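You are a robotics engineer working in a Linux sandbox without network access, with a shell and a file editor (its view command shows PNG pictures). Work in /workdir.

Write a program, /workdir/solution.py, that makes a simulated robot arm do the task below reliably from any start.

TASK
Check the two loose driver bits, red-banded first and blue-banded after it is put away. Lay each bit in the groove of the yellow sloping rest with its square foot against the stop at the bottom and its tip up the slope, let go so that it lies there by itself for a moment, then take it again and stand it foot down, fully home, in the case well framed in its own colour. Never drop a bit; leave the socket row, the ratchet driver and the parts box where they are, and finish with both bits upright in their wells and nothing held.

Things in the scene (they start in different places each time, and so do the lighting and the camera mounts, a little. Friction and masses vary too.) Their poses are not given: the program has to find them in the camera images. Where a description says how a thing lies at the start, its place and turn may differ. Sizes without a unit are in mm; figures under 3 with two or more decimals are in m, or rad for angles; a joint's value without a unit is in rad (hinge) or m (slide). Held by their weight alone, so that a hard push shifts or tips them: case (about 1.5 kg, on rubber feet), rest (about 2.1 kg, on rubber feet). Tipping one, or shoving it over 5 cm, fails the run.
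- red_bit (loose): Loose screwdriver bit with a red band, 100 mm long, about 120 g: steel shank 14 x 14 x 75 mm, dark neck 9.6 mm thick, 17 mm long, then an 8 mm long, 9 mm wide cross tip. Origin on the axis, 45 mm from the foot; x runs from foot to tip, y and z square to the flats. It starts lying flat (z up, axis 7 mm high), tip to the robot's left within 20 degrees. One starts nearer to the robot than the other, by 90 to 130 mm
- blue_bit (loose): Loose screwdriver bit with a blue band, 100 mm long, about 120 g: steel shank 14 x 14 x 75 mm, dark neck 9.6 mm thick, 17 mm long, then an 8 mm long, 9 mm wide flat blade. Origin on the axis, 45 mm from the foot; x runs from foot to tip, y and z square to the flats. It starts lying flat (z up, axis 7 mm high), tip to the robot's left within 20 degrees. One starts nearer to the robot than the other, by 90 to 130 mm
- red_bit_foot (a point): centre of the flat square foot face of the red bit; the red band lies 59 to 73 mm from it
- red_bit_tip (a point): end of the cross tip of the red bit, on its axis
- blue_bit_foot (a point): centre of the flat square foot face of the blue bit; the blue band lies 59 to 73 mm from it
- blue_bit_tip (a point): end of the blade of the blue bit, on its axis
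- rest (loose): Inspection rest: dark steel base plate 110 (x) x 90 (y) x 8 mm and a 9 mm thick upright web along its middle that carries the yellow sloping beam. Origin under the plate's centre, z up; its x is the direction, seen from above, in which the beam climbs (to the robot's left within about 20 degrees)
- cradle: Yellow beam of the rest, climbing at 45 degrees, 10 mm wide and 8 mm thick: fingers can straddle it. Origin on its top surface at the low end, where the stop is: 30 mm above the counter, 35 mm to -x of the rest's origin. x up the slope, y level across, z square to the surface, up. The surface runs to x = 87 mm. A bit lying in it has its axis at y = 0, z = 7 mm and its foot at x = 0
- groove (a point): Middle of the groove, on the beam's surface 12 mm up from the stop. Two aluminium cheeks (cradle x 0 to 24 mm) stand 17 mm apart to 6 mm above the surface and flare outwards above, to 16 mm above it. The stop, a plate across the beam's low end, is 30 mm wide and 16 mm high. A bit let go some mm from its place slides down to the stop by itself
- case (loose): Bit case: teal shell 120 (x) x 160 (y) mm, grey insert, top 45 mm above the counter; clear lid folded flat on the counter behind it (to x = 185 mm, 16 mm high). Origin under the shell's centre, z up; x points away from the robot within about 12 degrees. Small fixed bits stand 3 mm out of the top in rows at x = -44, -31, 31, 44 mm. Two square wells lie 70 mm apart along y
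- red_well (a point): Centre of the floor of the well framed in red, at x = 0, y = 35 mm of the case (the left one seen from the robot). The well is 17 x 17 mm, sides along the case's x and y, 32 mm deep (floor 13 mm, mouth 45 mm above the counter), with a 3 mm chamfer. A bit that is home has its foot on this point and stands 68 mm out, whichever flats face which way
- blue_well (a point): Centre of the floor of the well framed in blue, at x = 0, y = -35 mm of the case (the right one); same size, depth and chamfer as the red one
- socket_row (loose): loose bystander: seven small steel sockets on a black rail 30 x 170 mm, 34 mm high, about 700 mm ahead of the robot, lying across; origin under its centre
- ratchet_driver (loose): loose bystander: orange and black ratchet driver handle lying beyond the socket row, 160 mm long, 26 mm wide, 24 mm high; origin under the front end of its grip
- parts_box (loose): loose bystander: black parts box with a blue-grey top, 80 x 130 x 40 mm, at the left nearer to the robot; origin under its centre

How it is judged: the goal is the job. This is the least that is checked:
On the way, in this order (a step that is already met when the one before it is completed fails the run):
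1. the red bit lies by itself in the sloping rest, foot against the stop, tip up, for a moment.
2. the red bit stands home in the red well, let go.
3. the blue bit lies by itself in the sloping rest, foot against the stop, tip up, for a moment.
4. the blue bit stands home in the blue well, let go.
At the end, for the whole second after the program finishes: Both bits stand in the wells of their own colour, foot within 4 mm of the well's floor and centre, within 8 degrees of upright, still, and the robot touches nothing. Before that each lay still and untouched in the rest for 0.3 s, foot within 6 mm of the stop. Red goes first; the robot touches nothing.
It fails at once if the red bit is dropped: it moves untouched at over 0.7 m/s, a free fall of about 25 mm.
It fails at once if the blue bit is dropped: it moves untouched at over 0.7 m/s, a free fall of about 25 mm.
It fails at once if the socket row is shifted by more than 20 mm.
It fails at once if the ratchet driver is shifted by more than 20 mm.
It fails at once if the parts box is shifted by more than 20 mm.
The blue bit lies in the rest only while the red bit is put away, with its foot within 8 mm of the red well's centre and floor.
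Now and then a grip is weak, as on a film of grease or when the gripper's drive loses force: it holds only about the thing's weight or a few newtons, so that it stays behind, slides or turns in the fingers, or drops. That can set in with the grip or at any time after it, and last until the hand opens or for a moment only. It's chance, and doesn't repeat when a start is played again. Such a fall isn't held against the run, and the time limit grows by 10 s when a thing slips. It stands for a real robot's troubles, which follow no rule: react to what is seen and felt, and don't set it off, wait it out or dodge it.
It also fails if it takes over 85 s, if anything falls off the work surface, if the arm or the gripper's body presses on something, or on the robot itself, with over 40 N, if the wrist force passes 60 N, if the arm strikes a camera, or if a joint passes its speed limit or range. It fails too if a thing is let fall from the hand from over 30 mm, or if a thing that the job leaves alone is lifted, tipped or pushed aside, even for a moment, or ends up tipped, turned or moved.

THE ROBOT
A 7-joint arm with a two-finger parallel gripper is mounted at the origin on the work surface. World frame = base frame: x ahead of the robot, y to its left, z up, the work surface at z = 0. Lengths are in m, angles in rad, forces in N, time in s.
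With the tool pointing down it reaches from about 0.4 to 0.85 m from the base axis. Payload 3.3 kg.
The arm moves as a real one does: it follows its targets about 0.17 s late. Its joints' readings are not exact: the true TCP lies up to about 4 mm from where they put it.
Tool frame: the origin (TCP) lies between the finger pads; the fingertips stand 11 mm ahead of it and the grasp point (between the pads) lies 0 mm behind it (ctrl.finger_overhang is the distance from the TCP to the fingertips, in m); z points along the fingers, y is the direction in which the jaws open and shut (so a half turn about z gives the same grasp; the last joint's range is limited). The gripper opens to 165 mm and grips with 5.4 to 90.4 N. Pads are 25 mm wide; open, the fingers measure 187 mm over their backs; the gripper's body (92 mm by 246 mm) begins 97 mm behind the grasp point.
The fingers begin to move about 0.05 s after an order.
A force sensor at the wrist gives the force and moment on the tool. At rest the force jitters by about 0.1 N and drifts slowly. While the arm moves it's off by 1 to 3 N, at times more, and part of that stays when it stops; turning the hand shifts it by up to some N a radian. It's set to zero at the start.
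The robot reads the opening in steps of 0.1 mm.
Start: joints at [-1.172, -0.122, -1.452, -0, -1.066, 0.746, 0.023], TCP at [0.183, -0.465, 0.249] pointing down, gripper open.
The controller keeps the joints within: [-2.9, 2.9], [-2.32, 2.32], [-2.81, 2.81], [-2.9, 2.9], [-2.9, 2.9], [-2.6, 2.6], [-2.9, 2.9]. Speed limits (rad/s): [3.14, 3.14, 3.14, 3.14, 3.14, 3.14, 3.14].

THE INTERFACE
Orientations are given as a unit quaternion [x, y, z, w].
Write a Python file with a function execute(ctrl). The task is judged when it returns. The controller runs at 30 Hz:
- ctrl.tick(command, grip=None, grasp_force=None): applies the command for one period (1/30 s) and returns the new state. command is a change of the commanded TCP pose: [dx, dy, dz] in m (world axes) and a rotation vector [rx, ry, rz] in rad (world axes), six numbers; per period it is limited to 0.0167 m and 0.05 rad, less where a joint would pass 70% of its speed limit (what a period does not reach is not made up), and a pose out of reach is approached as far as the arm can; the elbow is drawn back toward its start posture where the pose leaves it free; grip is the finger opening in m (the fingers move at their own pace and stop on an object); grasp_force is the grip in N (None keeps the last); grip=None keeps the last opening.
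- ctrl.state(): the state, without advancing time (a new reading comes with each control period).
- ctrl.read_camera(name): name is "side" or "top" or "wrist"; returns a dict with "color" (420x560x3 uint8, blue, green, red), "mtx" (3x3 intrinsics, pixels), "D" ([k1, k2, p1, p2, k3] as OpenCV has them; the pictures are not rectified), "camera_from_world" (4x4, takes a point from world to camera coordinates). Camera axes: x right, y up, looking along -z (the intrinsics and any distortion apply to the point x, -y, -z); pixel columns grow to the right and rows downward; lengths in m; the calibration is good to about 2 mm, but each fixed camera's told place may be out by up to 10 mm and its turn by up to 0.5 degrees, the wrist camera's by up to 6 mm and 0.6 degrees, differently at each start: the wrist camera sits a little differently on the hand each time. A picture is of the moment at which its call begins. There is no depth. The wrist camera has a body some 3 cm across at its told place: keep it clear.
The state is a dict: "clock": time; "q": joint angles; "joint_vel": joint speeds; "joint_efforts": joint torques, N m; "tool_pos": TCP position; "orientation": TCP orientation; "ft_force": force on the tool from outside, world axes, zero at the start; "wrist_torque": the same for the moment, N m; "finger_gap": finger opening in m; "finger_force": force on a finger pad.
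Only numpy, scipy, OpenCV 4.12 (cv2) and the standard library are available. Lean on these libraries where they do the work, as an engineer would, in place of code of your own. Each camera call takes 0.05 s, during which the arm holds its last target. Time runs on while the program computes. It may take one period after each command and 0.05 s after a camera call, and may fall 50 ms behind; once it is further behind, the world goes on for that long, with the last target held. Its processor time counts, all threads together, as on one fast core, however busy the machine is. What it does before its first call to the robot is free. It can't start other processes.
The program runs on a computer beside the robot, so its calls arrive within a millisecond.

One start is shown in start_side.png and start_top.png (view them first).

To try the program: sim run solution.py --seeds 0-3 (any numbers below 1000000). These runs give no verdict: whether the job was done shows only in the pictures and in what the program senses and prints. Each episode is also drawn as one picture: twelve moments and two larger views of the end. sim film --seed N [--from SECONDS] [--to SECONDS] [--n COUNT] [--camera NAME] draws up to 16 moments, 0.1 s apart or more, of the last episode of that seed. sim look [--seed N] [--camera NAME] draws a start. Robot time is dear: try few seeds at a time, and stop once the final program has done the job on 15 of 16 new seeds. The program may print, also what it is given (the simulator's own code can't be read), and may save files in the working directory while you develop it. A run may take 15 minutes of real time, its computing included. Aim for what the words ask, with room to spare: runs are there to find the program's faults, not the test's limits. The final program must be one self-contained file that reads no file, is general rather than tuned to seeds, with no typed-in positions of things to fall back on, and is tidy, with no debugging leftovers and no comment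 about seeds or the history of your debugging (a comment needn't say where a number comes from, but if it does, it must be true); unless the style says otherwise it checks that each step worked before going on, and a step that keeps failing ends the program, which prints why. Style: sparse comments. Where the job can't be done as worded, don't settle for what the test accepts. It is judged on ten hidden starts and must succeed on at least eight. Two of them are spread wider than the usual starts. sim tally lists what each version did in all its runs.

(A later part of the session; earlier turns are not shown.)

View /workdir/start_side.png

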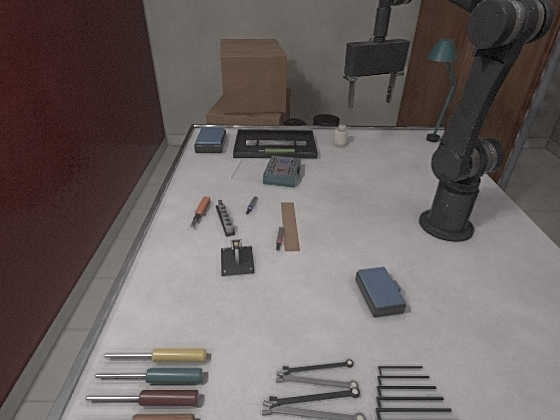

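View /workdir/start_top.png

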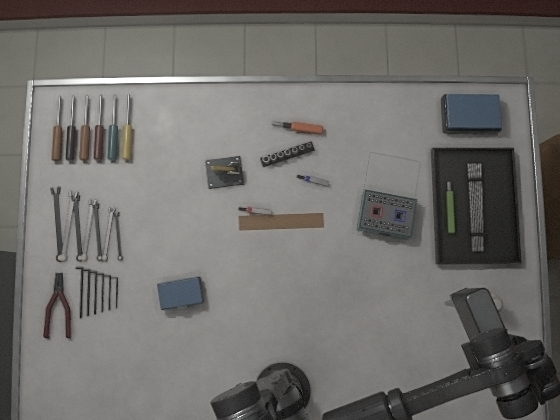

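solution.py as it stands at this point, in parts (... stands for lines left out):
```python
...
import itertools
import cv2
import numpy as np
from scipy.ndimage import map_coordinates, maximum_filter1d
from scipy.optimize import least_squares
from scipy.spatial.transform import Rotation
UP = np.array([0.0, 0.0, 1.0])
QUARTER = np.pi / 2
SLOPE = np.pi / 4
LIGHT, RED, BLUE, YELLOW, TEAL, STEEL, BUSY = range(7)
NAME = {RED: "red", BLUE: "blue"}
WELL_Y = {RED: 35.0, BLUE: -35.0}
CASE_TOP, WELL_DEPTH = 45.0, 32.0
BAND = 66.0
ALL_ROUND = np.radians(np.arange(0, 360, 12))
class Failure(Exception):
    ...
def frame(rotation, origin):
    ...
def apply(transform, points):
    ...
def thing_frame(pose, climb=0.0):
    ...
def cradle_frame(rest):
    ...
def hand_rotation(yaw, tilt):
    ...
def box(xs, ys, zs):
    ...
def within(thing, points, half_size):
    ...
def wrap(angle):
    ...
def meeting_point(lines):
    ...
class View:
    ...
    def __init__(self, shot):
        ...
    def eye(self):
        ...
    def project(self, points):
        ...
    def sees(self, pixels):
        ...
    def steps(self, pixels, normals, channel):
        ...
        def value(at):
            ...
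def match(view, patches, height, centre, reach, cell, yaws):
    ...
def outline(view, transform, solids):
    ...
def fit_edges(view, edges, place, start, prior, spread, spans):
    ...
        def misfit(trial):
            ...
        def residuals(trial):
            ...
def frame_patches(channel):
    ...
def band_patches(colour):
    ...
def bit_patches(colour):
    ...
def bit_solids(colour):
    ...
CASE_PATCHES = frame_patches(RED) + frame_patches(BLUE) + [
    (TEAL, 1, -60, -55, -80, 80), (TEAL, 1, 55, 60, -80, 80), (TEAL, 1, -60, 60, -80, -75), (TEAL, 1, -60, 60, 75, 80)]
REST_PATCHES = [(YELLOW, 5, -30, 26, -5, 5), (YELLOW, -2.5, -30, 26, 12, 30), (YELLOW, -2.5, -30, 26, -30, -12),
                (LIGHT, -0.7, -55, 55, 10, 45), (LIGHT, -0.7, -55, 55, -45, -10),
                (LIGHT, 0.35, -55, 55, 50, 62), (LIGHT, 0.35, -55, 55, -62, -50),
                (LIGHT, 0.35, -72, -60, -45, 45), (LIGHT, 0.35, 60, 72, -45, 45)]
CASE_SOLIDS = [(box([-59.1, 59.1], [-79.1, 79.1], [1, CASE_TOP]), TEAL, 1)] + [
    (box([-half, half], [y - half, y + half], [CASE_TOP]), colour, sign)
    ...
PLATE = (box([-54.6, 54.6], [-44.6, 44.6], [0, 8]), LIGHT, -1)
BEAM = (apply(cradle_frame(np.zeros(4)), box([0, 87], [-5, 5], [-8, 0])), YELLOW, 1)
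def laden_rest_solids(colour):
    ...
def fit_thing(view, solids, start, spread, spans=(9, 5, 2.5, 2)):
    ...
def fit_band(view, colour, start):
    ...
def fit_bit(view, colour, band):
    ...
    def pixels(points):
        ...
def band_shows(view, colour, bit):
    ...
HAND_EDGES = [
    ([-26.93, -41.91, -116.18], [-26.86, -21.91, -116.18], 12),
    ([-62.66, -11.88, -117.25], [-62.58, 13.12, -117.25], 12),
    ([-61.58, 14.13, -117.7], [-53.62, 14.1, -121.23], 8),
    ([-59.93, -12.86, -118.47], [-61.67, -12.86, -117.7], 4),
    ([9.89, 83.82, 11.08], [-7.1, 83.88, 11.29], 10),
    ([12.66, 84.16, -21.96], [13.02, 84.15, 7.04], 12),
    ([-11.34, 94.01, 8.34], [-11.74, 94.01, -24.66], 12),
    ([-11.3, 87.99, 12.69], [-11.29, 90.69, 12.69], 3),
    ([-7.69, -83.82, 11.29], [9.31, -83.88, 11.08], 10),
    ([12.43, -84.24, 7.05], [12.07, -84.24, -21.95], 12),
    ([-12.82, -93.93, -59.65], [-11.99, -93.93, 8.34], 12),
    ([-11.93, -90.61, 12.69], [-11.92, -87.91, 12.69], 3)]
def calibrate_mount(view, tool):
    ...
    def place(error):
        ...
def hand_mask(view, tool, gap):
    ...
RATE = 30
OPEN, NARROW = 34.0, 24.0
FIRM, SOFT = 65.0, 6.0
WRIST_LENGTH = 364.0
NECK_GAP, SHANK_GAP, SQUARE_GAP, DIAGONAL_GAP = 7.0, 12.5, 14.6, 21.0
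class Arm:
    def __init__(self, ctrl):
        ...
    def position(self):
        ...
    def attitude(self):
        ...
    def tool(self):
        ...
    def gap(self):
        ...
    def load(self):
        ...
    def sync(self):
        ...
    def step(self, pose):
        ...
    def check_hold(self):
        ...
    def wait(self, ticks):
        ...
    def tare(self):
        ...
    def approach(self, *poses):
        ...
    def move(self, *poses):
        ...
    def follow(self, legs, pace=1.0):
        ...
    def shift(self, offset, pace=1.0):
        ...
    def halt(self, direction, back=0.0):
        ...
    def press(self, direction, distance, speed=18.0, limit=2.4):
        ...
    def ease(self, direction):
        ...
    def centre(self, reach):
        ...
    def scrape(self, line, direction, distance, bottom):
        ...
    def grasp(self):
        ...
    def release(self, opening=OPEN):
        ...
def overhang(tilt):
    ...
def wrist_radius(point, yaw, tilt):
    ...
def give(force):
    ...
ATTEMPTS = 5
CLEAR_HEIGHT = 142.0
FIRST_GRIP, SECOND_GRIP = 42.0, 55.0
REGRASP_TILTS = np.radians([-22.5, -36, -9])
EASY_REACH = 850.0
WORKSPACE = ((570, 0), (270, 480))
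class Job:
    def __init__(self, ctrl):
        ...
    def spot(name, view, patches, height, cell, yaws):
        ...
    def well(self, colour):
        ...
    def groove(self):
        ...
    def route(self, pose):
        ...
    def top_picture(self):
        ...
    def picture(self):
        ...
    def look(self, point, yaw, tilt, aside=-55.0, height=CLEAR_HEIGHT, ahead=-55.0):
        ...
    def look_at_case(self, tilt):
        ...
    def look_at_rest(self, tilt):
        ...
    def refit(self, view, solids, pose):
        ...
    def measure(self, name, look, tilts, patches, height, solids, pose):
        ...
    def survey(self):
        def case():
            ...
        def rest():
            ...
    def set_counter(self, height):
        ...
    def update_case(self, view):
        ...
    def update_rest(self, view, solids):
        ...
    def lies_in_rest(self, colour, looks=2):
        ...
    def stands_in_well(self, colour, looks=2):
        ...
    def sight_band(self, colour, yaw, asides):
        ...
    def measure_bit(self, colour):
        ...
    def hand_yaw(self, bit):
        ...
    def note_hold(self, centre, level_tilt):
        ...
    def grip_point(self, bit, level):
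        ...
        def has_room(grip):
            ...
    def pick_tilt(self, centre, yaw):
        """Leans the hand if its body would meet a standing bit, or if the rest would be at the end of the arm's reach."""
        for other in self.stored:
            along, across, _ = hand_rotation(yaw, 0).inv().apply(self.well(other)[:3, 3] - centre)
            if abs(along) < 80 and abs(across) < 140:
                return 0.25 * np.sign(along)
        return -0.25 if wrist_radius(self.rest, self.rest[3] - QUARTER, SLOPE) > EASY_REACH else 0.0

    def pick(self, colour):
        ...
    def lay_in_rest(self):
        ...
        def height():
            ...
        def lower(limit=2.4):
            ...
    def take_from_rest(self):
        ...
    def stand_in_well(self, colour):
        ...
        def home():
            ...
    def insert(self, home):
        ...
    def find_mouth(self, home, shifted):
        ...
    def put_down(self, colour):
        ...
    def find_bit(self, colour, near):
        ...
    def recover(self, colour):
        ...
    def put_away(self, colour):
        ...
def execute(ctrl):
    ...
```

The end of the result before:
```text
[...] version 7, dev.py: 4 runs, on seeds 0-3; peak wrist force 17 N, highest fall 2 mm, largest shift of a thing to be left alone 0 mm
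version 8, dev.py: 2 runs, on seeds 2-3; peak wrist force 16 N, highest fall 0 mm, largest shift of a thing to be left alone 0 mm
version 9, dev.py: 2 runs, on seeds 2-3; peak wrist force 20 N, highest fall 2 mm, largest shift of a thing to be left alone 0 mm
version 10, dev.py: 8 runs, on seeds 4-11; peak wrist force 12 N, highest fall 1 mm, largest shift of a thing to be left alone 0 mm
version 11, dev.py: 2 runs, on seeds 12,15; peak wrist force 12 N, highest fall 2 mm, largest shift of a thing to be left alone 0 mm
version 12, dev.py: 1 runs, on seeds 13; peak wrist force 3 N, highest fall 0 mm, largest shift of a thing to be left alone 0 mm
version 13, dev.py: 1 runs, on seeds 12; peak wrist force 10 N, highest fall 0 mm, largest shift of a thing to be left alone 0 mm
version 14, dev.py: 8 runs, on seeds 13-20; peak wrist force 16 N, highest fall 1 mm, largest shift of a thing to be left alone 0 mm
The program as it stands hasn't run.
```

```bash
cd /workdir && sed -n 325,668p solution.py; awk 'length>120{print FILENAME": "FNR}' part1.py part2.py
```

```text

# ---------------------------------------------------------------- the arm

RATE = 30
OPEN, NARROW = 34.0, 24.0
FIRM, SOFT = 65.0, 6.0
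WRIST_LENGTH = 364.0
NECK_GAP, SHANK_GAP, SQUARE_GAP, DIAGONAL_GAP = 7.0, 12.5, 14.6, 21.0


class Arm:
    def __init__(self, ctrl):
        self.ctrl = ctrl
        self.state = ctrl.state()
        self.opening = self.squeeze = None
        self.least_gap, self.holding = 0.0, False
        self.forces = []
        self.pose = np.zeros(5)
        self.zero = np.zeros(3)
        self.reached = None
        self.stops = 0
        self.sync()

    @property
    def position(self):
        return 1000 * self.state["tool_pos"]

    @property
    def attitude(self):
        return Rotation.from_quat(self.state["orientation"])

    @property
    def tool(self):
        return frame(self.attitude, self.position)

    @property
    def gap(self):
        return 1000 * self.state["finger_gap"]

    @property
    def load(self):
        return self.state["ft_force"] - self.zero

    def sync(self):
        """Takes the resting arm's reading as its commanded pose."""
        self.state = self.ctrl.state()
        self.rotation = self.attitude
        axes = self.rotation.as_matrix()
        yaw = self.pose[3] + wrap(np.arctan2(axes[1, 1], axes[0, 1]) - self.pose[3])
        self.pose = np.r_[self.position, yaw, np.arctan2(axes[2, 0], -axes[2, 2])]

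    def step(self, pose):
        rotation = hand_rotation(*pose[3:])
        command = np.r_[(pose[:3] - self.pose[:3]) / 1000, (rotation * self.rotation.inv()).as_rotvec()]
        grip = None if self.opening is None else self.opening / 1000
        self.state = self.ctrl.tick(command, grip=grip, grasp_force=self.squeeze)
        self.pose, self.rotation = np.array(pose, float), rotation
        self.forces = self.forces[-4:] + [self.state["ft_force"]]

    def check_hold(self):
        if self.holding and self.gap < self.least_gap:
            raise Failure("the bit slipped from the fingers")

    def wait(self, ticks):
        for _ in range(ticks):
            self.step(self.pose)

    def tare(self):
        self.zero = np.median(self.forces, axis=0)

    def approach(self, *poses):
        """Runs through the poses with rounded corners and comes to rest; whether it got to the last."""
        self.follow(np.diff([self.pose, *poses], axis=0))
        for tick in range(24):
            self.wait(1)
            self.check_hold()
            miss = np.linalg.norm(self.position - self.pose[:3])
            if self.stops and tick >= 6 and miss < 2 and np.abs(self.state["joint_vel"]).max() < 0.02:
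                break
        arrived = miss < 6 and (self.attitude * self.rotation.inv()).magnitude() < 0.02
        # The controller's first target is not quite the first reading; the offset is averaged over the stops.
        if not (arrived and self.stops):
            self.sync()
            self.stops = 2
        elif miss < 2.5:
            self.stops += 1
            self.pose[:3] += (self.position - self.pose[:3]) / self.stops
        self.tare()
        return arrived

    def move(self, *poses):
        if not (self.approach(*poses) or self.approach(poses[-1])):
            raise Failure("the arm does not reach its pose")

    def follow(self, legs, pace=1.0):
        length, turn = np.linalg.norm(legs[:, :3], axis=1), np.linalg.norm(legs[:, 3:], axis=1)
        spans = np.max([length / 300, np.sqrt(length / 340), turn / 0.9, np.sqrt(turn / 1.1), 0 * turn + 0.1], 0) / pace
        begins = np.r_[0, np.cumsum(spans[:-1] - 0.35 * np.minimum(spans[:-1], spans[1:]))]
        start = self.pose
        for t in np.arange(1, (begins[-1] + spans[-1]) * RATE + 1) / RATE:
            done = 0.5 - 0.5 * np.cos(np.pi * np.clip((t - begins) / spans, 0, 1))
            self.step(start + done @ legs)
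            self.check_hold()

    def shift(self, offset, pace=1.0):
        self.follow(np.array([np.r_[offset, 0, 0]]), pace)

    def halt(self, direction, back=0.0):
        """Takes back the lead that the command has over the arm."""
        lead = (self.pose[:3] - self.position) @ direction
        self.step(self.pose - np.r_[(lead + back) * direction, 0, 0])

    def press(self, direction, distance, speed=18.0, limit=2.4):
        """Creeps on until it meets `limit` N; whether it did."""
        ticks = max(int(np.ceil(distance / speed * RATE)), 1)
        for tick in range(ticks + 6):
            self.reached = self.position
            against = -self.load @ direction
            sideways = self.load + against * direction
            if against > limit or np.linalg.norm(sideways) > 11:
                self.halt(direction, 0.6)
                return True
            advance = distance / ticks if tick < ticks else 0
            self.step(self.pose + np.r_[advance * direction + give(sideways), 0, 0])
            self.check_hold()
        return False

    def ease(self, direction):
        for _ in range(15):
            if -self.load @ direction < 1.5:
                break
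            self.step(self.pose - np.r_[0.35 * direction, 0, 0])

    def centre(self, reach):
        """Feels for a wall either way along the jaws and goes midway between; whether there were two."""
        jaws, start, walls = self.rotation.apply([0, 1, 0]), self.pose[:3], []
        for side in (jaws, -jaws):
            if not self.press(side, reach - (self.pose[:3] - start) @ side, 14, 3):
                break
            walls.append(self.reached)
        middle = np.mean(walls, axis=0) if len(walls) == 2 else start
        self.shift(jaws * ((middle - self.pose[:3]) @ jaws))
        self.wait(4)
        return len(walls) == 2

    def scrape(self, line, direction, distance, bottom):
        """Drags the bit lightly along a level line until it is blocked or sinks to `bottom`; says which."""
        across = np.cross(direction, UP)
        for tick in range(int(distance / 11 * RATE)):
            drag, weight = -self.load @ direction, self.load[2]
            if self.position[2] < bottom:
                self.halt(direction)
                return "sunk"
            if tick > 2 and drag > min(2.5 + 0.8 * max(weight, 0), 11):
                self.halt(direction)
                return "blocked"
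            rise = np.interp(weight, [1, 2.2, 6, 12], [-0.35, 0, 0, 0.35])
            line += give(across * (self.load @ across))
            steer = np.clip(0.1 * (line - self.position) @ across, -0.3, 0.3)
            self.step(self.pose + np.r_[direction * 11 / RATE + rise * UP + steer * across, 0, 0])
            self.check_hold()
        self.halt(direction)
        return "free"

    def grasp(self):
        self.tare()
        before_closing = self.opening
        self.opening, self.squeeze = 0.0, 15.0
        still = 0
        for tick in range(45):
            before = self.gap
            self.step(self.pose + np.r_[give(self.load), 0, 0])
            still = still + 1 if tick > 4 and abs(self.gap - before) < 0.15 else 0
            if still >= 3:
                self.squeeze = FIRM
            if still >= 8:
                break
        if not SHANK_GAP < self.gap < DIAGONAL_GAP:
            self.release(before_closing)
            raise Failure("the fingers did not close on the shank")
        self.least_gap, self.holding = SHANK_GAP, True

    def release(self, opening=OPEN):
        self.holding = False
        self.opening, self.squeeze = opening, FIRM
        self.wait(8)


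def overhang(tilt):
    """How far the fingers' lowest corner is below the TCP."""
    return 11 * np.cos(tilt) + 12.5 * abs(np.sin(tilt))


def wrist_radius(point, yaw, tilt):
    return np.linalg.norm(point[:2] - hand_rotation(yaw, tilt).apply([0, 0, WRIST_LENGTH])[:2])


def give(force):
    """How far the hand yields to a force in one period."""
    size = np.linalg.norm(force)
    return force / max(size, 1e-9) * 0.035 * np.clip(size - 1.0, 0, 8)


# ---------------------------------------------------------------- the job

ATTEMPTS = 5
CLEAR_HEIGHT = 142.0
FIRST_GRIP, SECOND_GRIP = 42.0, 55.0
REGRASP_TILTS = np.radians([-22.5, -36, -9])
EASY_REACH = 850.0
WORKSPACE = ((570, 0), (270, 480))


class Job:
    def __init__(self, ctrl):
        self.ctrl = ctrl
        state = ctrl.state()
        wrist = View(ctrl.read_camera("wrist"))
        self.overview = top = self.top_picture()
        self.mount = calibrate_mount(wrist, frame(Rotation.from_quat(state["orientation"]), 1000 * state["tool_pos"]))
        self.counter, self.touched = 0.0, False
        self.case = self.spot("case", top, CASE_PATCHES, CASE_TOP, 4, np.radians(np.arange(-42, 43, 6)))
        self.rest = self.spot("rest", top, REST_PATCHES, 30, 5, np.radians(np.arange(26, 155, 8)))
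        self.bits = {colour: self.spot(f"{name} bit", top, bit_patches(colour), 10, 3, ALL_ROUND[1:15]) + [0, 0, 7, 0]
                     for colour, name in NAME.items()}
        self.regrasp_tilt = min(REGRASP_TILTS, key=lambda tilt: max(
            EASY_REACH, wrist_radius(self.rest, self.rest[3] - QUARTER, tilt),
            wrist_radius(self.well(BLUE)[:3, 3], self.case[3], tilt + SLOPE)))
        self.well_tilt = self.regrasp_tilt + SLOPE
        self.case_view = self.rest_view = None
        self.stored = []
        self.hold = None
        self.fallen, self.blocked = False, 0
        self.arm = Arm(ctrl)
        self.arm.opening = OPEN
        self.parked = self.arm.pose

    @staticmethod
    def spot(name, view, patches, height, cell, yaws):
        score, (x, y, yaw) = match(view, patches, height, *WORKSPACE, cell, yaws)
        if score < 0.35:
            raise Failure(f"the {name} is not to be seen")
        return np.array([x, y, 0, yaw])

    def well(self, colour):
        """Frame of the foot of a bit that is home."""
        return thing_frame(self.case) @ thing_frame([0, WELL_Y[colour], CASE_TOP - WELL_DEPTH, QUARTER], QUARTER)

    def groove(self):
        """Frame of the foot of a bit that lies in the rest."""
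        return cradle_frame(self.rest) @ thing_frame([0, 0, 7, 0])

    # ---- looking

    def route(self, pose):
        """Poses that take the empty hand over everything that stands on the counter."""
        ends = [np.r_[end[:2], CLEAR_HEIGHT, end[3:]] for end in (self.arm.pose, pose) if end[2] < CLEAR_HEIGHT - 5]
        return [*ends, pose]

    def top_picture(self):
        """What lies beyond the arm's reach is blanked."""
        view = View(self.ctrl.read_camera("top"))
        rim = [[EASY_REACH * np.cos(angle), EASY_REACH * np.sin(angle), 0] for angle in ALL_ROUND]
        view.clear = cv2.fillPoly(0 * view.clear, [np.int32(view.project(rim))], 1)
        return view

    def picture(self):
        view = View(self.ctrl.read_camera("wrist"))
        view.from_world = self.mount @ view.from_world
        view.clear = hand_mask(view, self.arm.tool, self.arm.gap)
        return view

    def look(self, point, yaw, tilt, aside=-55.0, height=CLEAR_HEIGHT, ahead=-55.0):
        """A wrist picture with the point in the part that the hand leaves free."""
        rotation = hand_rotation(yaw, tilt)
        near, ray = point - rotation.apply([ahead, aside, 0]), rotation.apply([0, 0, 1])
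        self.arm.approach(*self.route(np.r_[near + ray * (height - near[2]) / ray[2], yaw, tilt]))
        return self.picture()

    def look_at_case(self, tilt):
        return self.look(self.case[:3] + CASE_TOP * UP, self.case[3], tilt, -65)

    def look_at_rest(self, tilt):
        return self.look(self.rest[:3] + 35 * UP, self.rest[3] - QUARTER, tilt)

    def refit(self, view, solids, pose):
        """The thing's pose refined on the counter's height, or None if its outline is not there."""
        pose, share = fit_thing(view, solids, np.r_[pose[:2], self.counter, pose[3]], [10, 10, 0.2, 0.1])
        return pose if share > 0.45 else None

    def measure(self, name, look, tilts, patches, height, solids, pose):
        for tilt in tilts:
            view = look(tilt)
            _, (x, y, yaw) = match(view, patches, height, pose[:2], (40, 40), 2.5, pose[3] + np.radians(np.arange(-12, 13, 3)))
            found = self.refit(view, solids, np.array([x, y, 0, yaw]))
            if found is not None:
                return found, view
        raise Failure(f"the wrist camera does not make out the {name}")

    def survey(self):
        def case():
            self.case, self.case_view = self.measure("case", self.look_at_case, (self.well_tilt, 0, -0.2),
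                                                     CASE_PATCHES, CASE_TOP, CASE_SOLIDS, self.case)

        def rest():
            self.rest, self.rest_view = self.measure("rest", self.look_at_rest, (0, 0.2, -0.2),
                                                     REST_PATCHES, 25, [PLATE, BEAM], self.rest)

        for measure in (case, rest) if self.case[1] < self.rest[1] else (rest, case):
            measure()

    def set_counter(self, height):
        self.counter, self.touched = height, True
        self.update_case(self.case_view)
        self.update_rest(self.rest_view, [PLATE, BEAM])

    def update_case(self, view):
        found = self.refit(view, CASE_SOLIDS, self.case)
        self.case = self.case if found is None else found

    def update_rest(self, view, solids):
        found = self.refit(view, solids, self.rest)
        self.rest = self.rest if found is None else found

    def lies_in_rest(self, colour, looks=2):
        for tilt in (self.regrasp_tilt, self.regrasp_tilt + 0.3)[:looks]:
            view = self.look_at_rest(tilt)
            self.update_rest(view, laden_rest_solids(colour))
            if band_shows(view, colour, self.groove()):
                return True
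        return False

    def stands_in_well(self, colour, looks=2):
        """Looks obliquely, so that the band does not line up with the well's frame."""
        well = self.well(colour)
        return any(band_shows(self.look(apply(well, [BAND, 0, 0]), self.case[3], tilt, ahead=0), colour, well)
                   for tilt in (0.5, 0.7)[:looks])

    def sight_band(self, colour, yaw, asides):
        for aside in asides:
            near = self.bits[colour][:3]
            view = self.look(near, yaw, 0, aside, CLEAR_HEIGHT + 20 * self.fallen, -45)
            score, (x, y, turn) = match(view, band_patches(colour), near[2] + 5, near[:2], (42, 42), 1.5, ALL_ROUND[:8])
            if score > 0.55:
part2.py: 295
part2.py: 396
```

```bash
cd /workdir && python3 - <<'E'
from ed import *
e=Ed('part2.py')
e.rep("""            _, (x, y, yaw) = match(view, patches, height, pose[:2], (40, 40), 2.5, pose[3] + np.radians(np.arange(-12, 13, 3)))
""","""            yaws = pose[3] + np.radians(np.arange(-12, 13, 3))
            _, (x, y, yaw) = match(view, patches, height, pose[:2], (40, 40), 2.5, yaws)
""")
e.rep('''"""Leans the hand if its body would meet a standing bit, or if the rest would be at the end of the arm's reach."""''','''"""Leans the hand if its body would meet a standing bit, or if the rest is at the end of the arm's reach."""''')
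E
cat ed.py; cat part1.py part2.py | grep -v '^ *log(' > solution.py; awk 'length>120{print FILENAME": "FNR}' solution.py; grep -n 'log(\|seed' solution.py; sim run solution.py --seeds 100-103
```

```text
class Ed:
    def __init__(s,f): s.f=f;s.s=open(f).read()
    def cut(s,a,b,new):
        i=s.s.index(a);j=s.s.index(b,i) if b else len(s.s);s.s=s.s[:i]+new+s.s[j:];open(s.f,'w').write(s.s)
    def rep(s,a,b):
        assert a in s.s,a
        s.s=s.s.replace(a,b);open(s.f,'w').write(s.s)
seed 100: ran (51.33 s, 0.8 s of it while the program computed)
  peaks (forces smoothed over 0.04 s; joint_speed as a share of its limit): {'wrist_N': 11.18, 'joint_speed': 0.47}
  printed:
    Both bits stand in their wells.
seed 101: ran (50.03 s, 0.66 s of it while the program computed)
  peaks (forces smoothed over 0.04 s; joint_speed as a share of its limit): {'wrist_N': 13.27, 'joint_speed': 0.46}
  printed:
    Both bits stand in their wells.
seed 102: ran (50.91 s, 0.74 s of it while the program computed)
  peaks (forces smoothed over 0.04 s; joint_speed as a share of its limit): {'wrist_N': 10.99, 'joint_speed': 0.53}
  printed:
    Both bits stand in their wells.
seed 103: ran (54.9 s, 0.67 s of it while the program computed)
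  peaks (forces smoothed over 0.04 s; joint_speed as a share of its limit): {'wrist_N': 13.55, 'joint_speed': 0.45}
  printed:
    Both bits stand in their wells.
seed 100 drawn, picture: /workdir/pics/film_86_100.png
seed 101 drawn, picture: /workdir/pics/film_86_101.png
seed 102 drawn, picture: /workdir/pics/film_86_102.png
seed 103 drawn, picture: /workdir/pics/film_86_103.png
4 run
```

View /workdir/pics/film_86_100.png

```bash
cd /workdir && sim run solution.py --seeds 104-109
```

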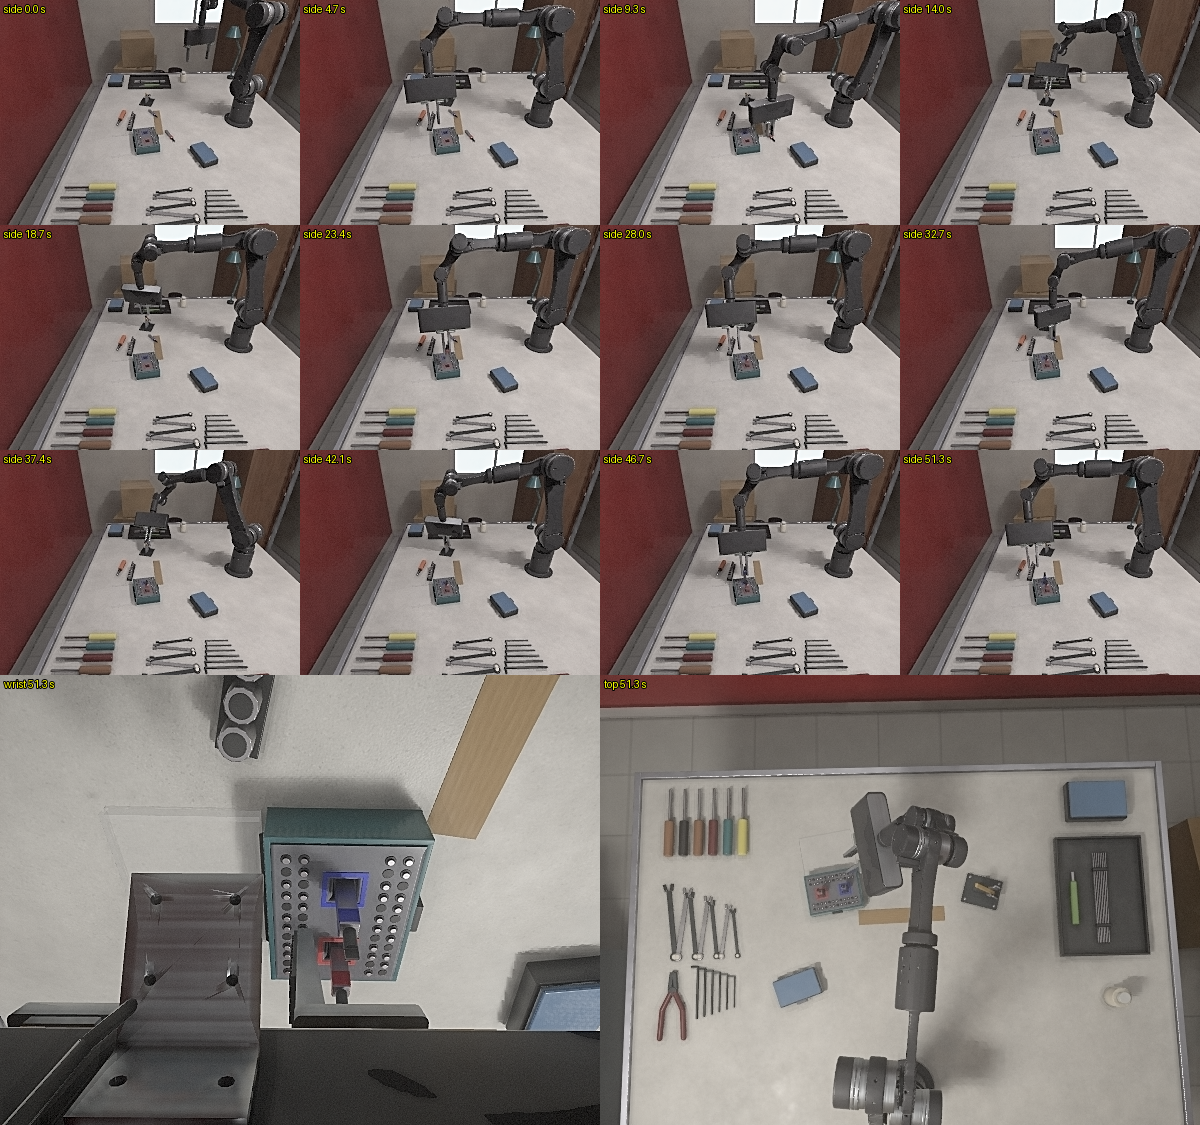

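```text
seed 104: ran (53.16 s, 0.56 s of it while the program computed)
  peaks (forces smoothed over 0.04 s; joint_speed as a share of its limit): {'wrist_N': 11.85, 'joint_speed': 0.52}
  printed:
    Both bits stand in their wells.
seed 105: ran (53.78 s, 0.56 s of it while the program computed)
  peaks (forces smoothed over 0.04 s; joint_speed as a share of its limit): {'wrist_N': 11.73, 'joint_speed': 0.61}
  printed:
    blue bit, try 1: the bit slipped from the fingers
    Both bits stand in their wells.
seed 106: ran (50.84 s, 0.54 s of it while the program computed)
  peaks (forces smoothed over 0.04 s; joint_speed as a share of its limit): {'wrist_N': 12.5, 'joint_speed': 0.56}
  printed:
    Both bits stand in their wells.
seed 107: ran (61.29 s, 0.59 s of it while the program computed)
  peaks (forces smoothed over 0.04 s; joint_speed as a share of its limit): {'wrist_N': 11.78, 'joint_speed': 0.66}
  printed:
    Both bits stand in their wells.
seed 108: ran (52.59 s, 0.42 s of it while the program computed)
  peaks (forces smoothed over 0.04 s; joint_speed as a share of its limit): {'wrist_N': 12.42, 'joint_speed': 0.46}
  printed:
    Both bits stand in their wells.
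seed 109: ran (53.71 s, 0.47 s of it while the program computed)
  peaks (forces smoothed over 0.04 s; joint_speed as a share of its limit): {'wrist_N': 12.17, 'joint_speed': 0.5}
  printed:
    Both bits stand in their wells.
seed 104 drawn, picture: /workdir/pics/film_92_104.png
seed 105 drawn, picture: /workdir/pics/film_92_105.png
seed 106 drawn, picture: /workdir/pics/film_92_106.png
seed 107 drawn, picture: /workdir/pics/film_92_107.png
seed 108 drawn, picture: /workdir/pics/film_92_108.png
seed 109 drawn, picture: /workdir/pics/film_92_109.png
6 run
```

```bash
cd /workdir && sim run solution.py --seeds 110-115; python3 - <<'E'
import cv2,glob,numpy as np
t=[]
for s in range(100,116):
    f=sorted(glob.glob(f'pics/film_*_{s}.png'))[-1]
    im=cv2.imread(f)[675:,:600]
    c=cv2.resize(im[90:390,200:500],(360,360))
    cv2.putText(c,str(s),(5,20),0,0.7,(0,255,255),2);t.append(c)
cv2.imwrite('m.png',np.vstack([np.hstack(t[i:i+4]) for i in range(0,16,4)]))
E
sim tally | tail -3
```

View /workdir/m.png

```text
seed 110: ran (54.55 s, 0.72 s of it while the program computed)
  peaks (forces smoothed over 0.04 s; joint_speed as a share of its limit): {'wrist_N': 11.29, 'joint_speed': 0.43}
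  printed:
    Both bits stand in their wells.
seed 111: ran (90.38 s, 0.65 s of it while the program computed)
  peaks (forces smoothed over 0.04 s; joint_speed as a share of its limit): {'wrist_N': 11.26, 'joint_speed': 0.62}
  printed:
    blue bit, try 1: the bit does not find its well
    Both bits stand in their wells.
seed 112: ran (51.87 s, 0.63 s of it while the program computed)
  peaks (forces smoothed over 0.04 s; joint_speed as a share of its limit): {'wrist_N': 10.44, 'joint_speed': 0.54}
  printed:
    Both bits stand in their wells.
seed 113: ran (57.93 s, 0.33 s of it while the program computed)
  peaks (forces smoothed over 0.04 s; joint_speed as a share of its limit): {'wrist_N': 13.8, 'joint_speed': 0.43}
  printed:
    Both bits stand in their wells.
seed 114: ran (55.56 s, 0.39 s of it while the program computed)
  peaks (forces smoothed over 0.04 s; joint_speed as a share of its limit): {'wrist_N': 11.95, 'joint_speed': 0.43}
  printed:
    Both bits stand in their wells.
seed 115: ran (51.96 s, 0.36 s of it while the program computed)
  peaks (forces smoothed over 0.04 s; joint_speed as a share of its limit): {'wrist_N': 14.29, 'joint_speed': 0.53}
  printed:
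    Both bits stand in their wells.
seed 110 drawn, picture: /workdir/pics/film_98_110.png
seed 111 drawn, picture: /workdir/pics/film_98_111.png
seed 112 drawn, picture: /workdir/pics/film_98_112.png
seed 113 drawn, picture: /workdir/pics/film_98_113.png
seed 114 drawn, picture: /workdir/pics/film_98_114.png
seed 115 drawn, picture: /workdir/pics/film_98_115.png
6 run
version 13, dev.py: 1 runs, on seeds 12; peak wrist force 10 N, highest fall 0 mm, largest shift of a thing to be left alone 0 mm
version 14, dev.py: 8 runs, on seeds 13-20; peak wrist force 16 N, highest fall 1 mm, largest shift of a thing to be left alone 0 mm
version 15, solution.py as it stands: 16 runs, on seeds 100-115; peak wrist force 14 N, highest fall 2 mm, largest shift of a thing to be left alone 0 mm
```

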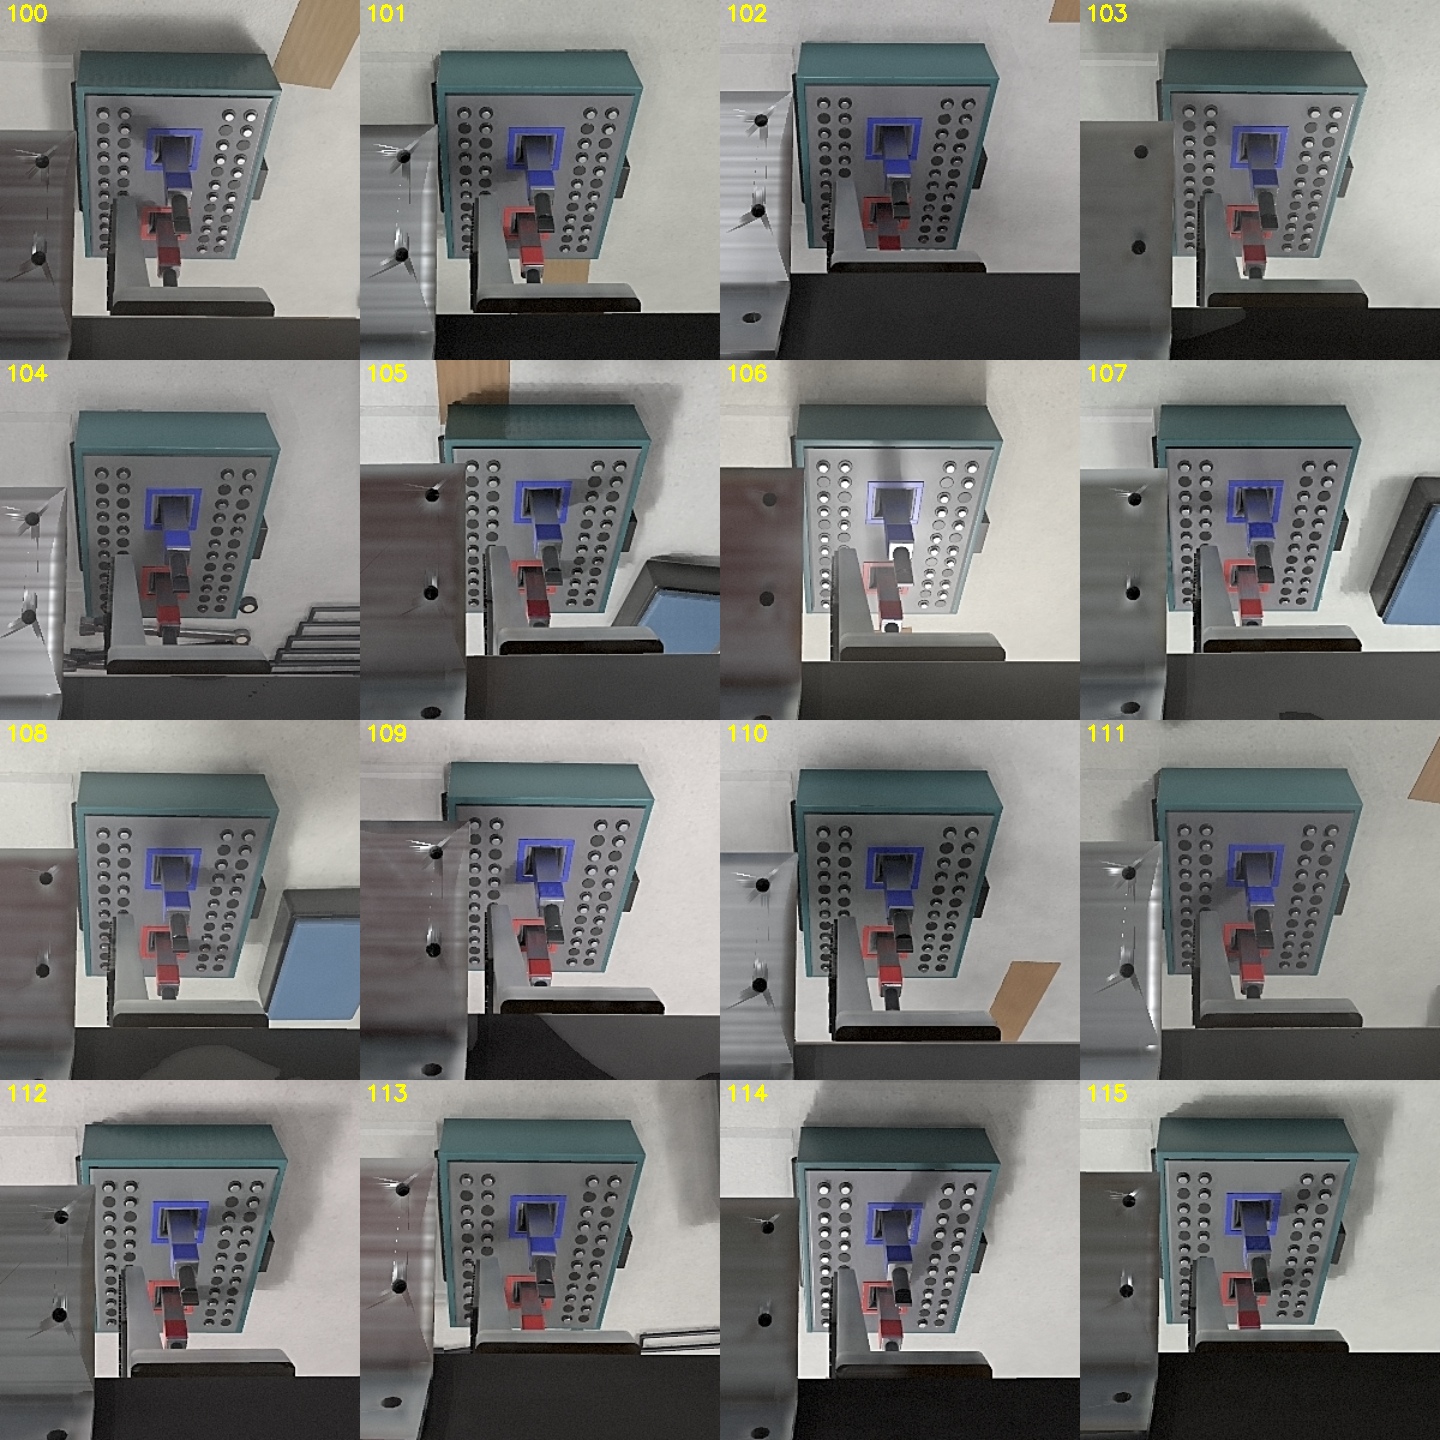

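```bash
cd /workdir && sim film --seed 111 --from 38 --to 68 --n 16 --camera wrist; sim film --seed 105 --from 37 --to 49 --n 16 --camera wrist; sim film --seed 107 --from 12 --to 58 --n 16 --camera wrist
```

```text
picture: /workdir/pics/part_3_111.png
picture: /workdir/pics/part_4_105.png
picture: /workdir/pics/part_5_107.png
```

View /workdir/pics/part_3_111.png

View /workdir/pics/part_4_105.png

View /workdir/pics/part_5_107.png

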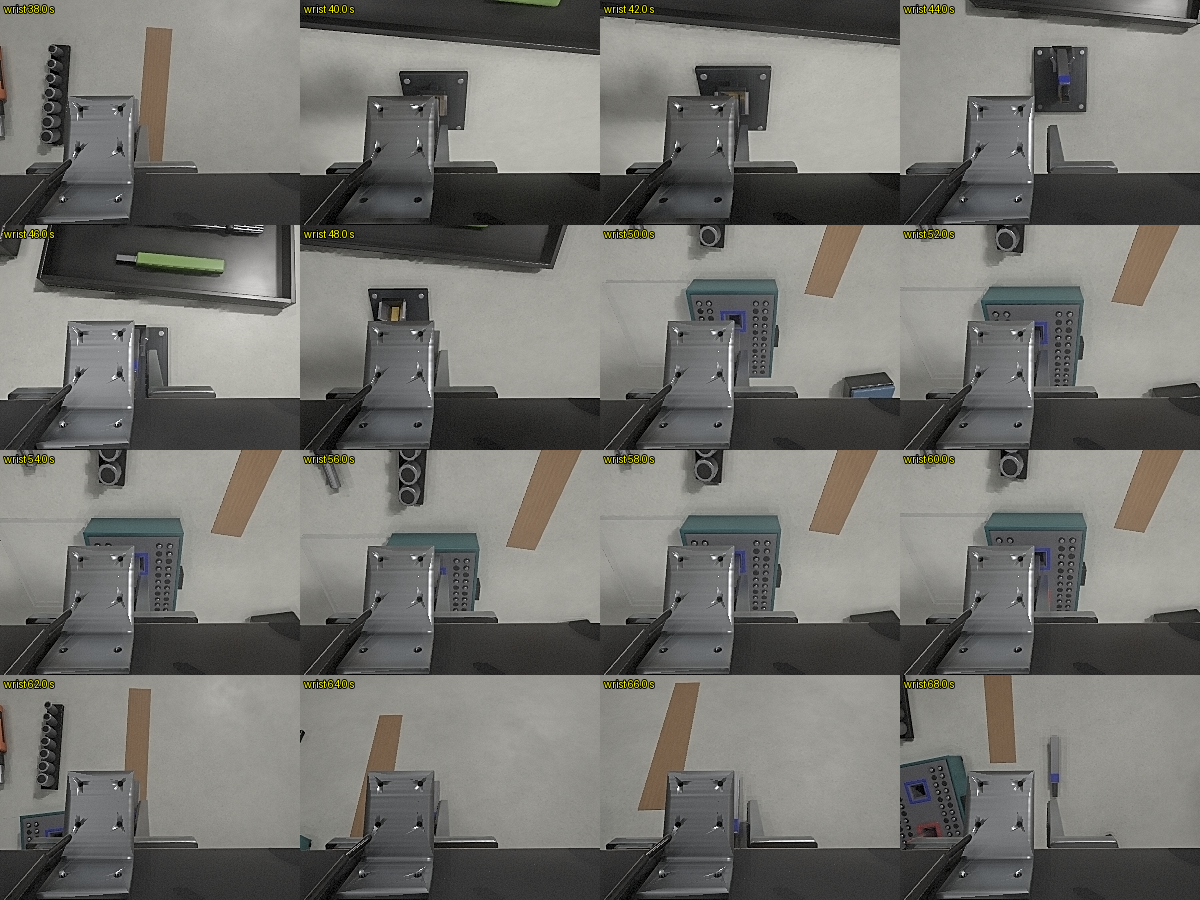

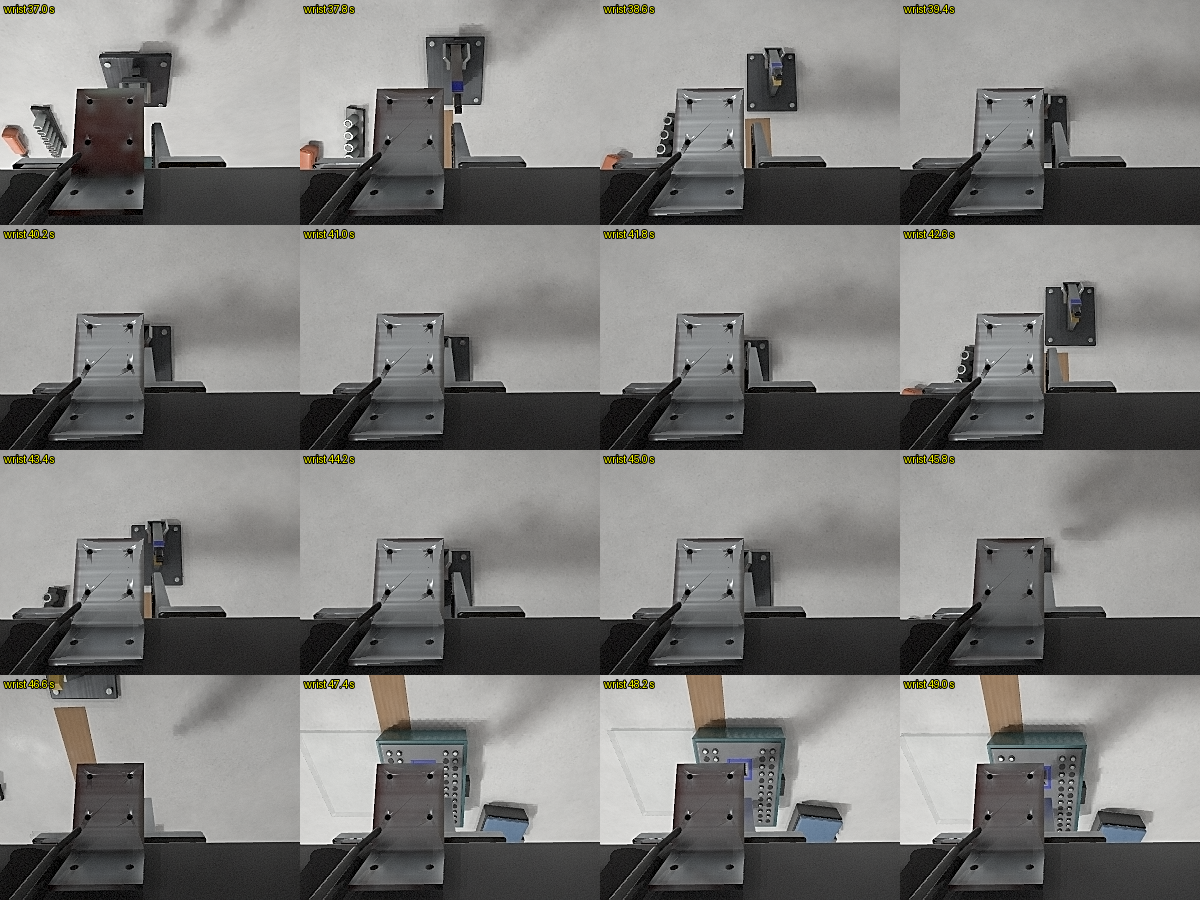

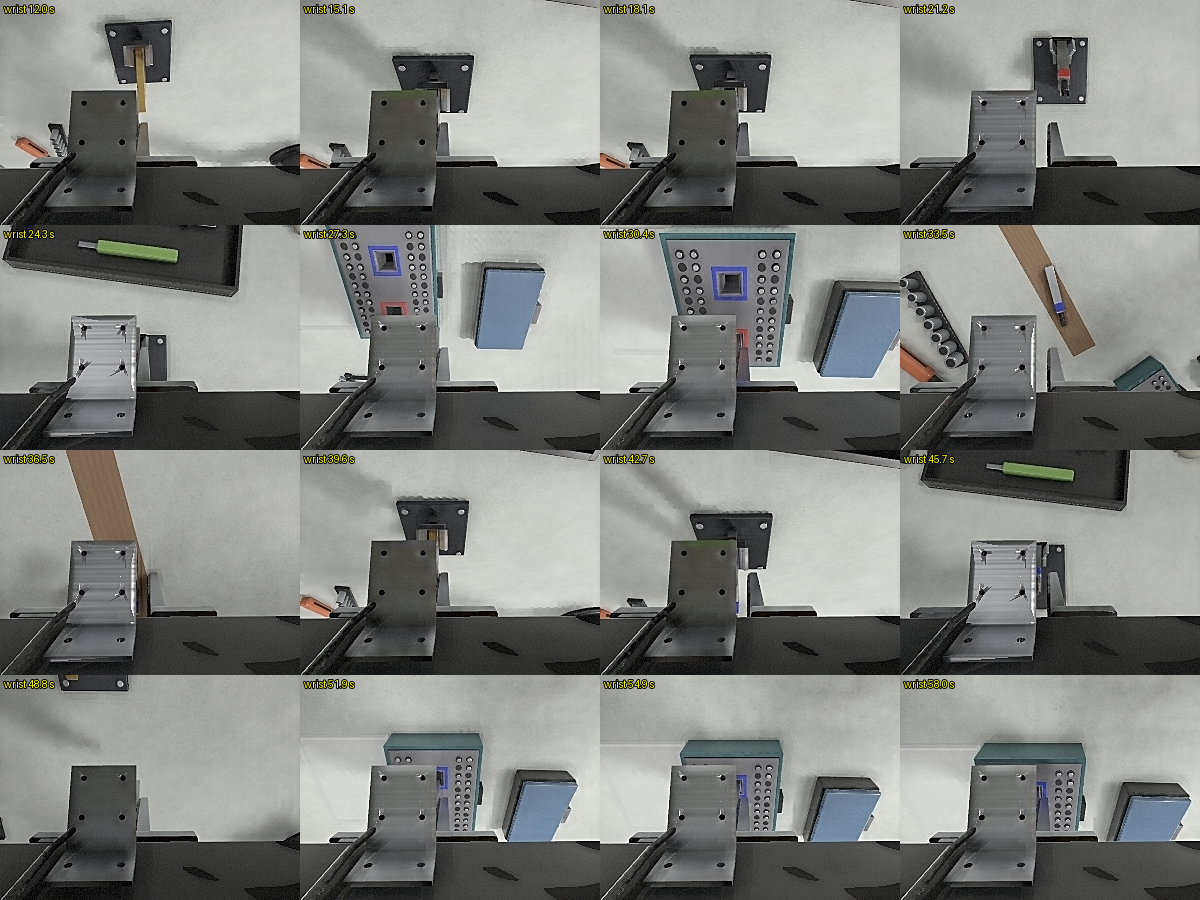

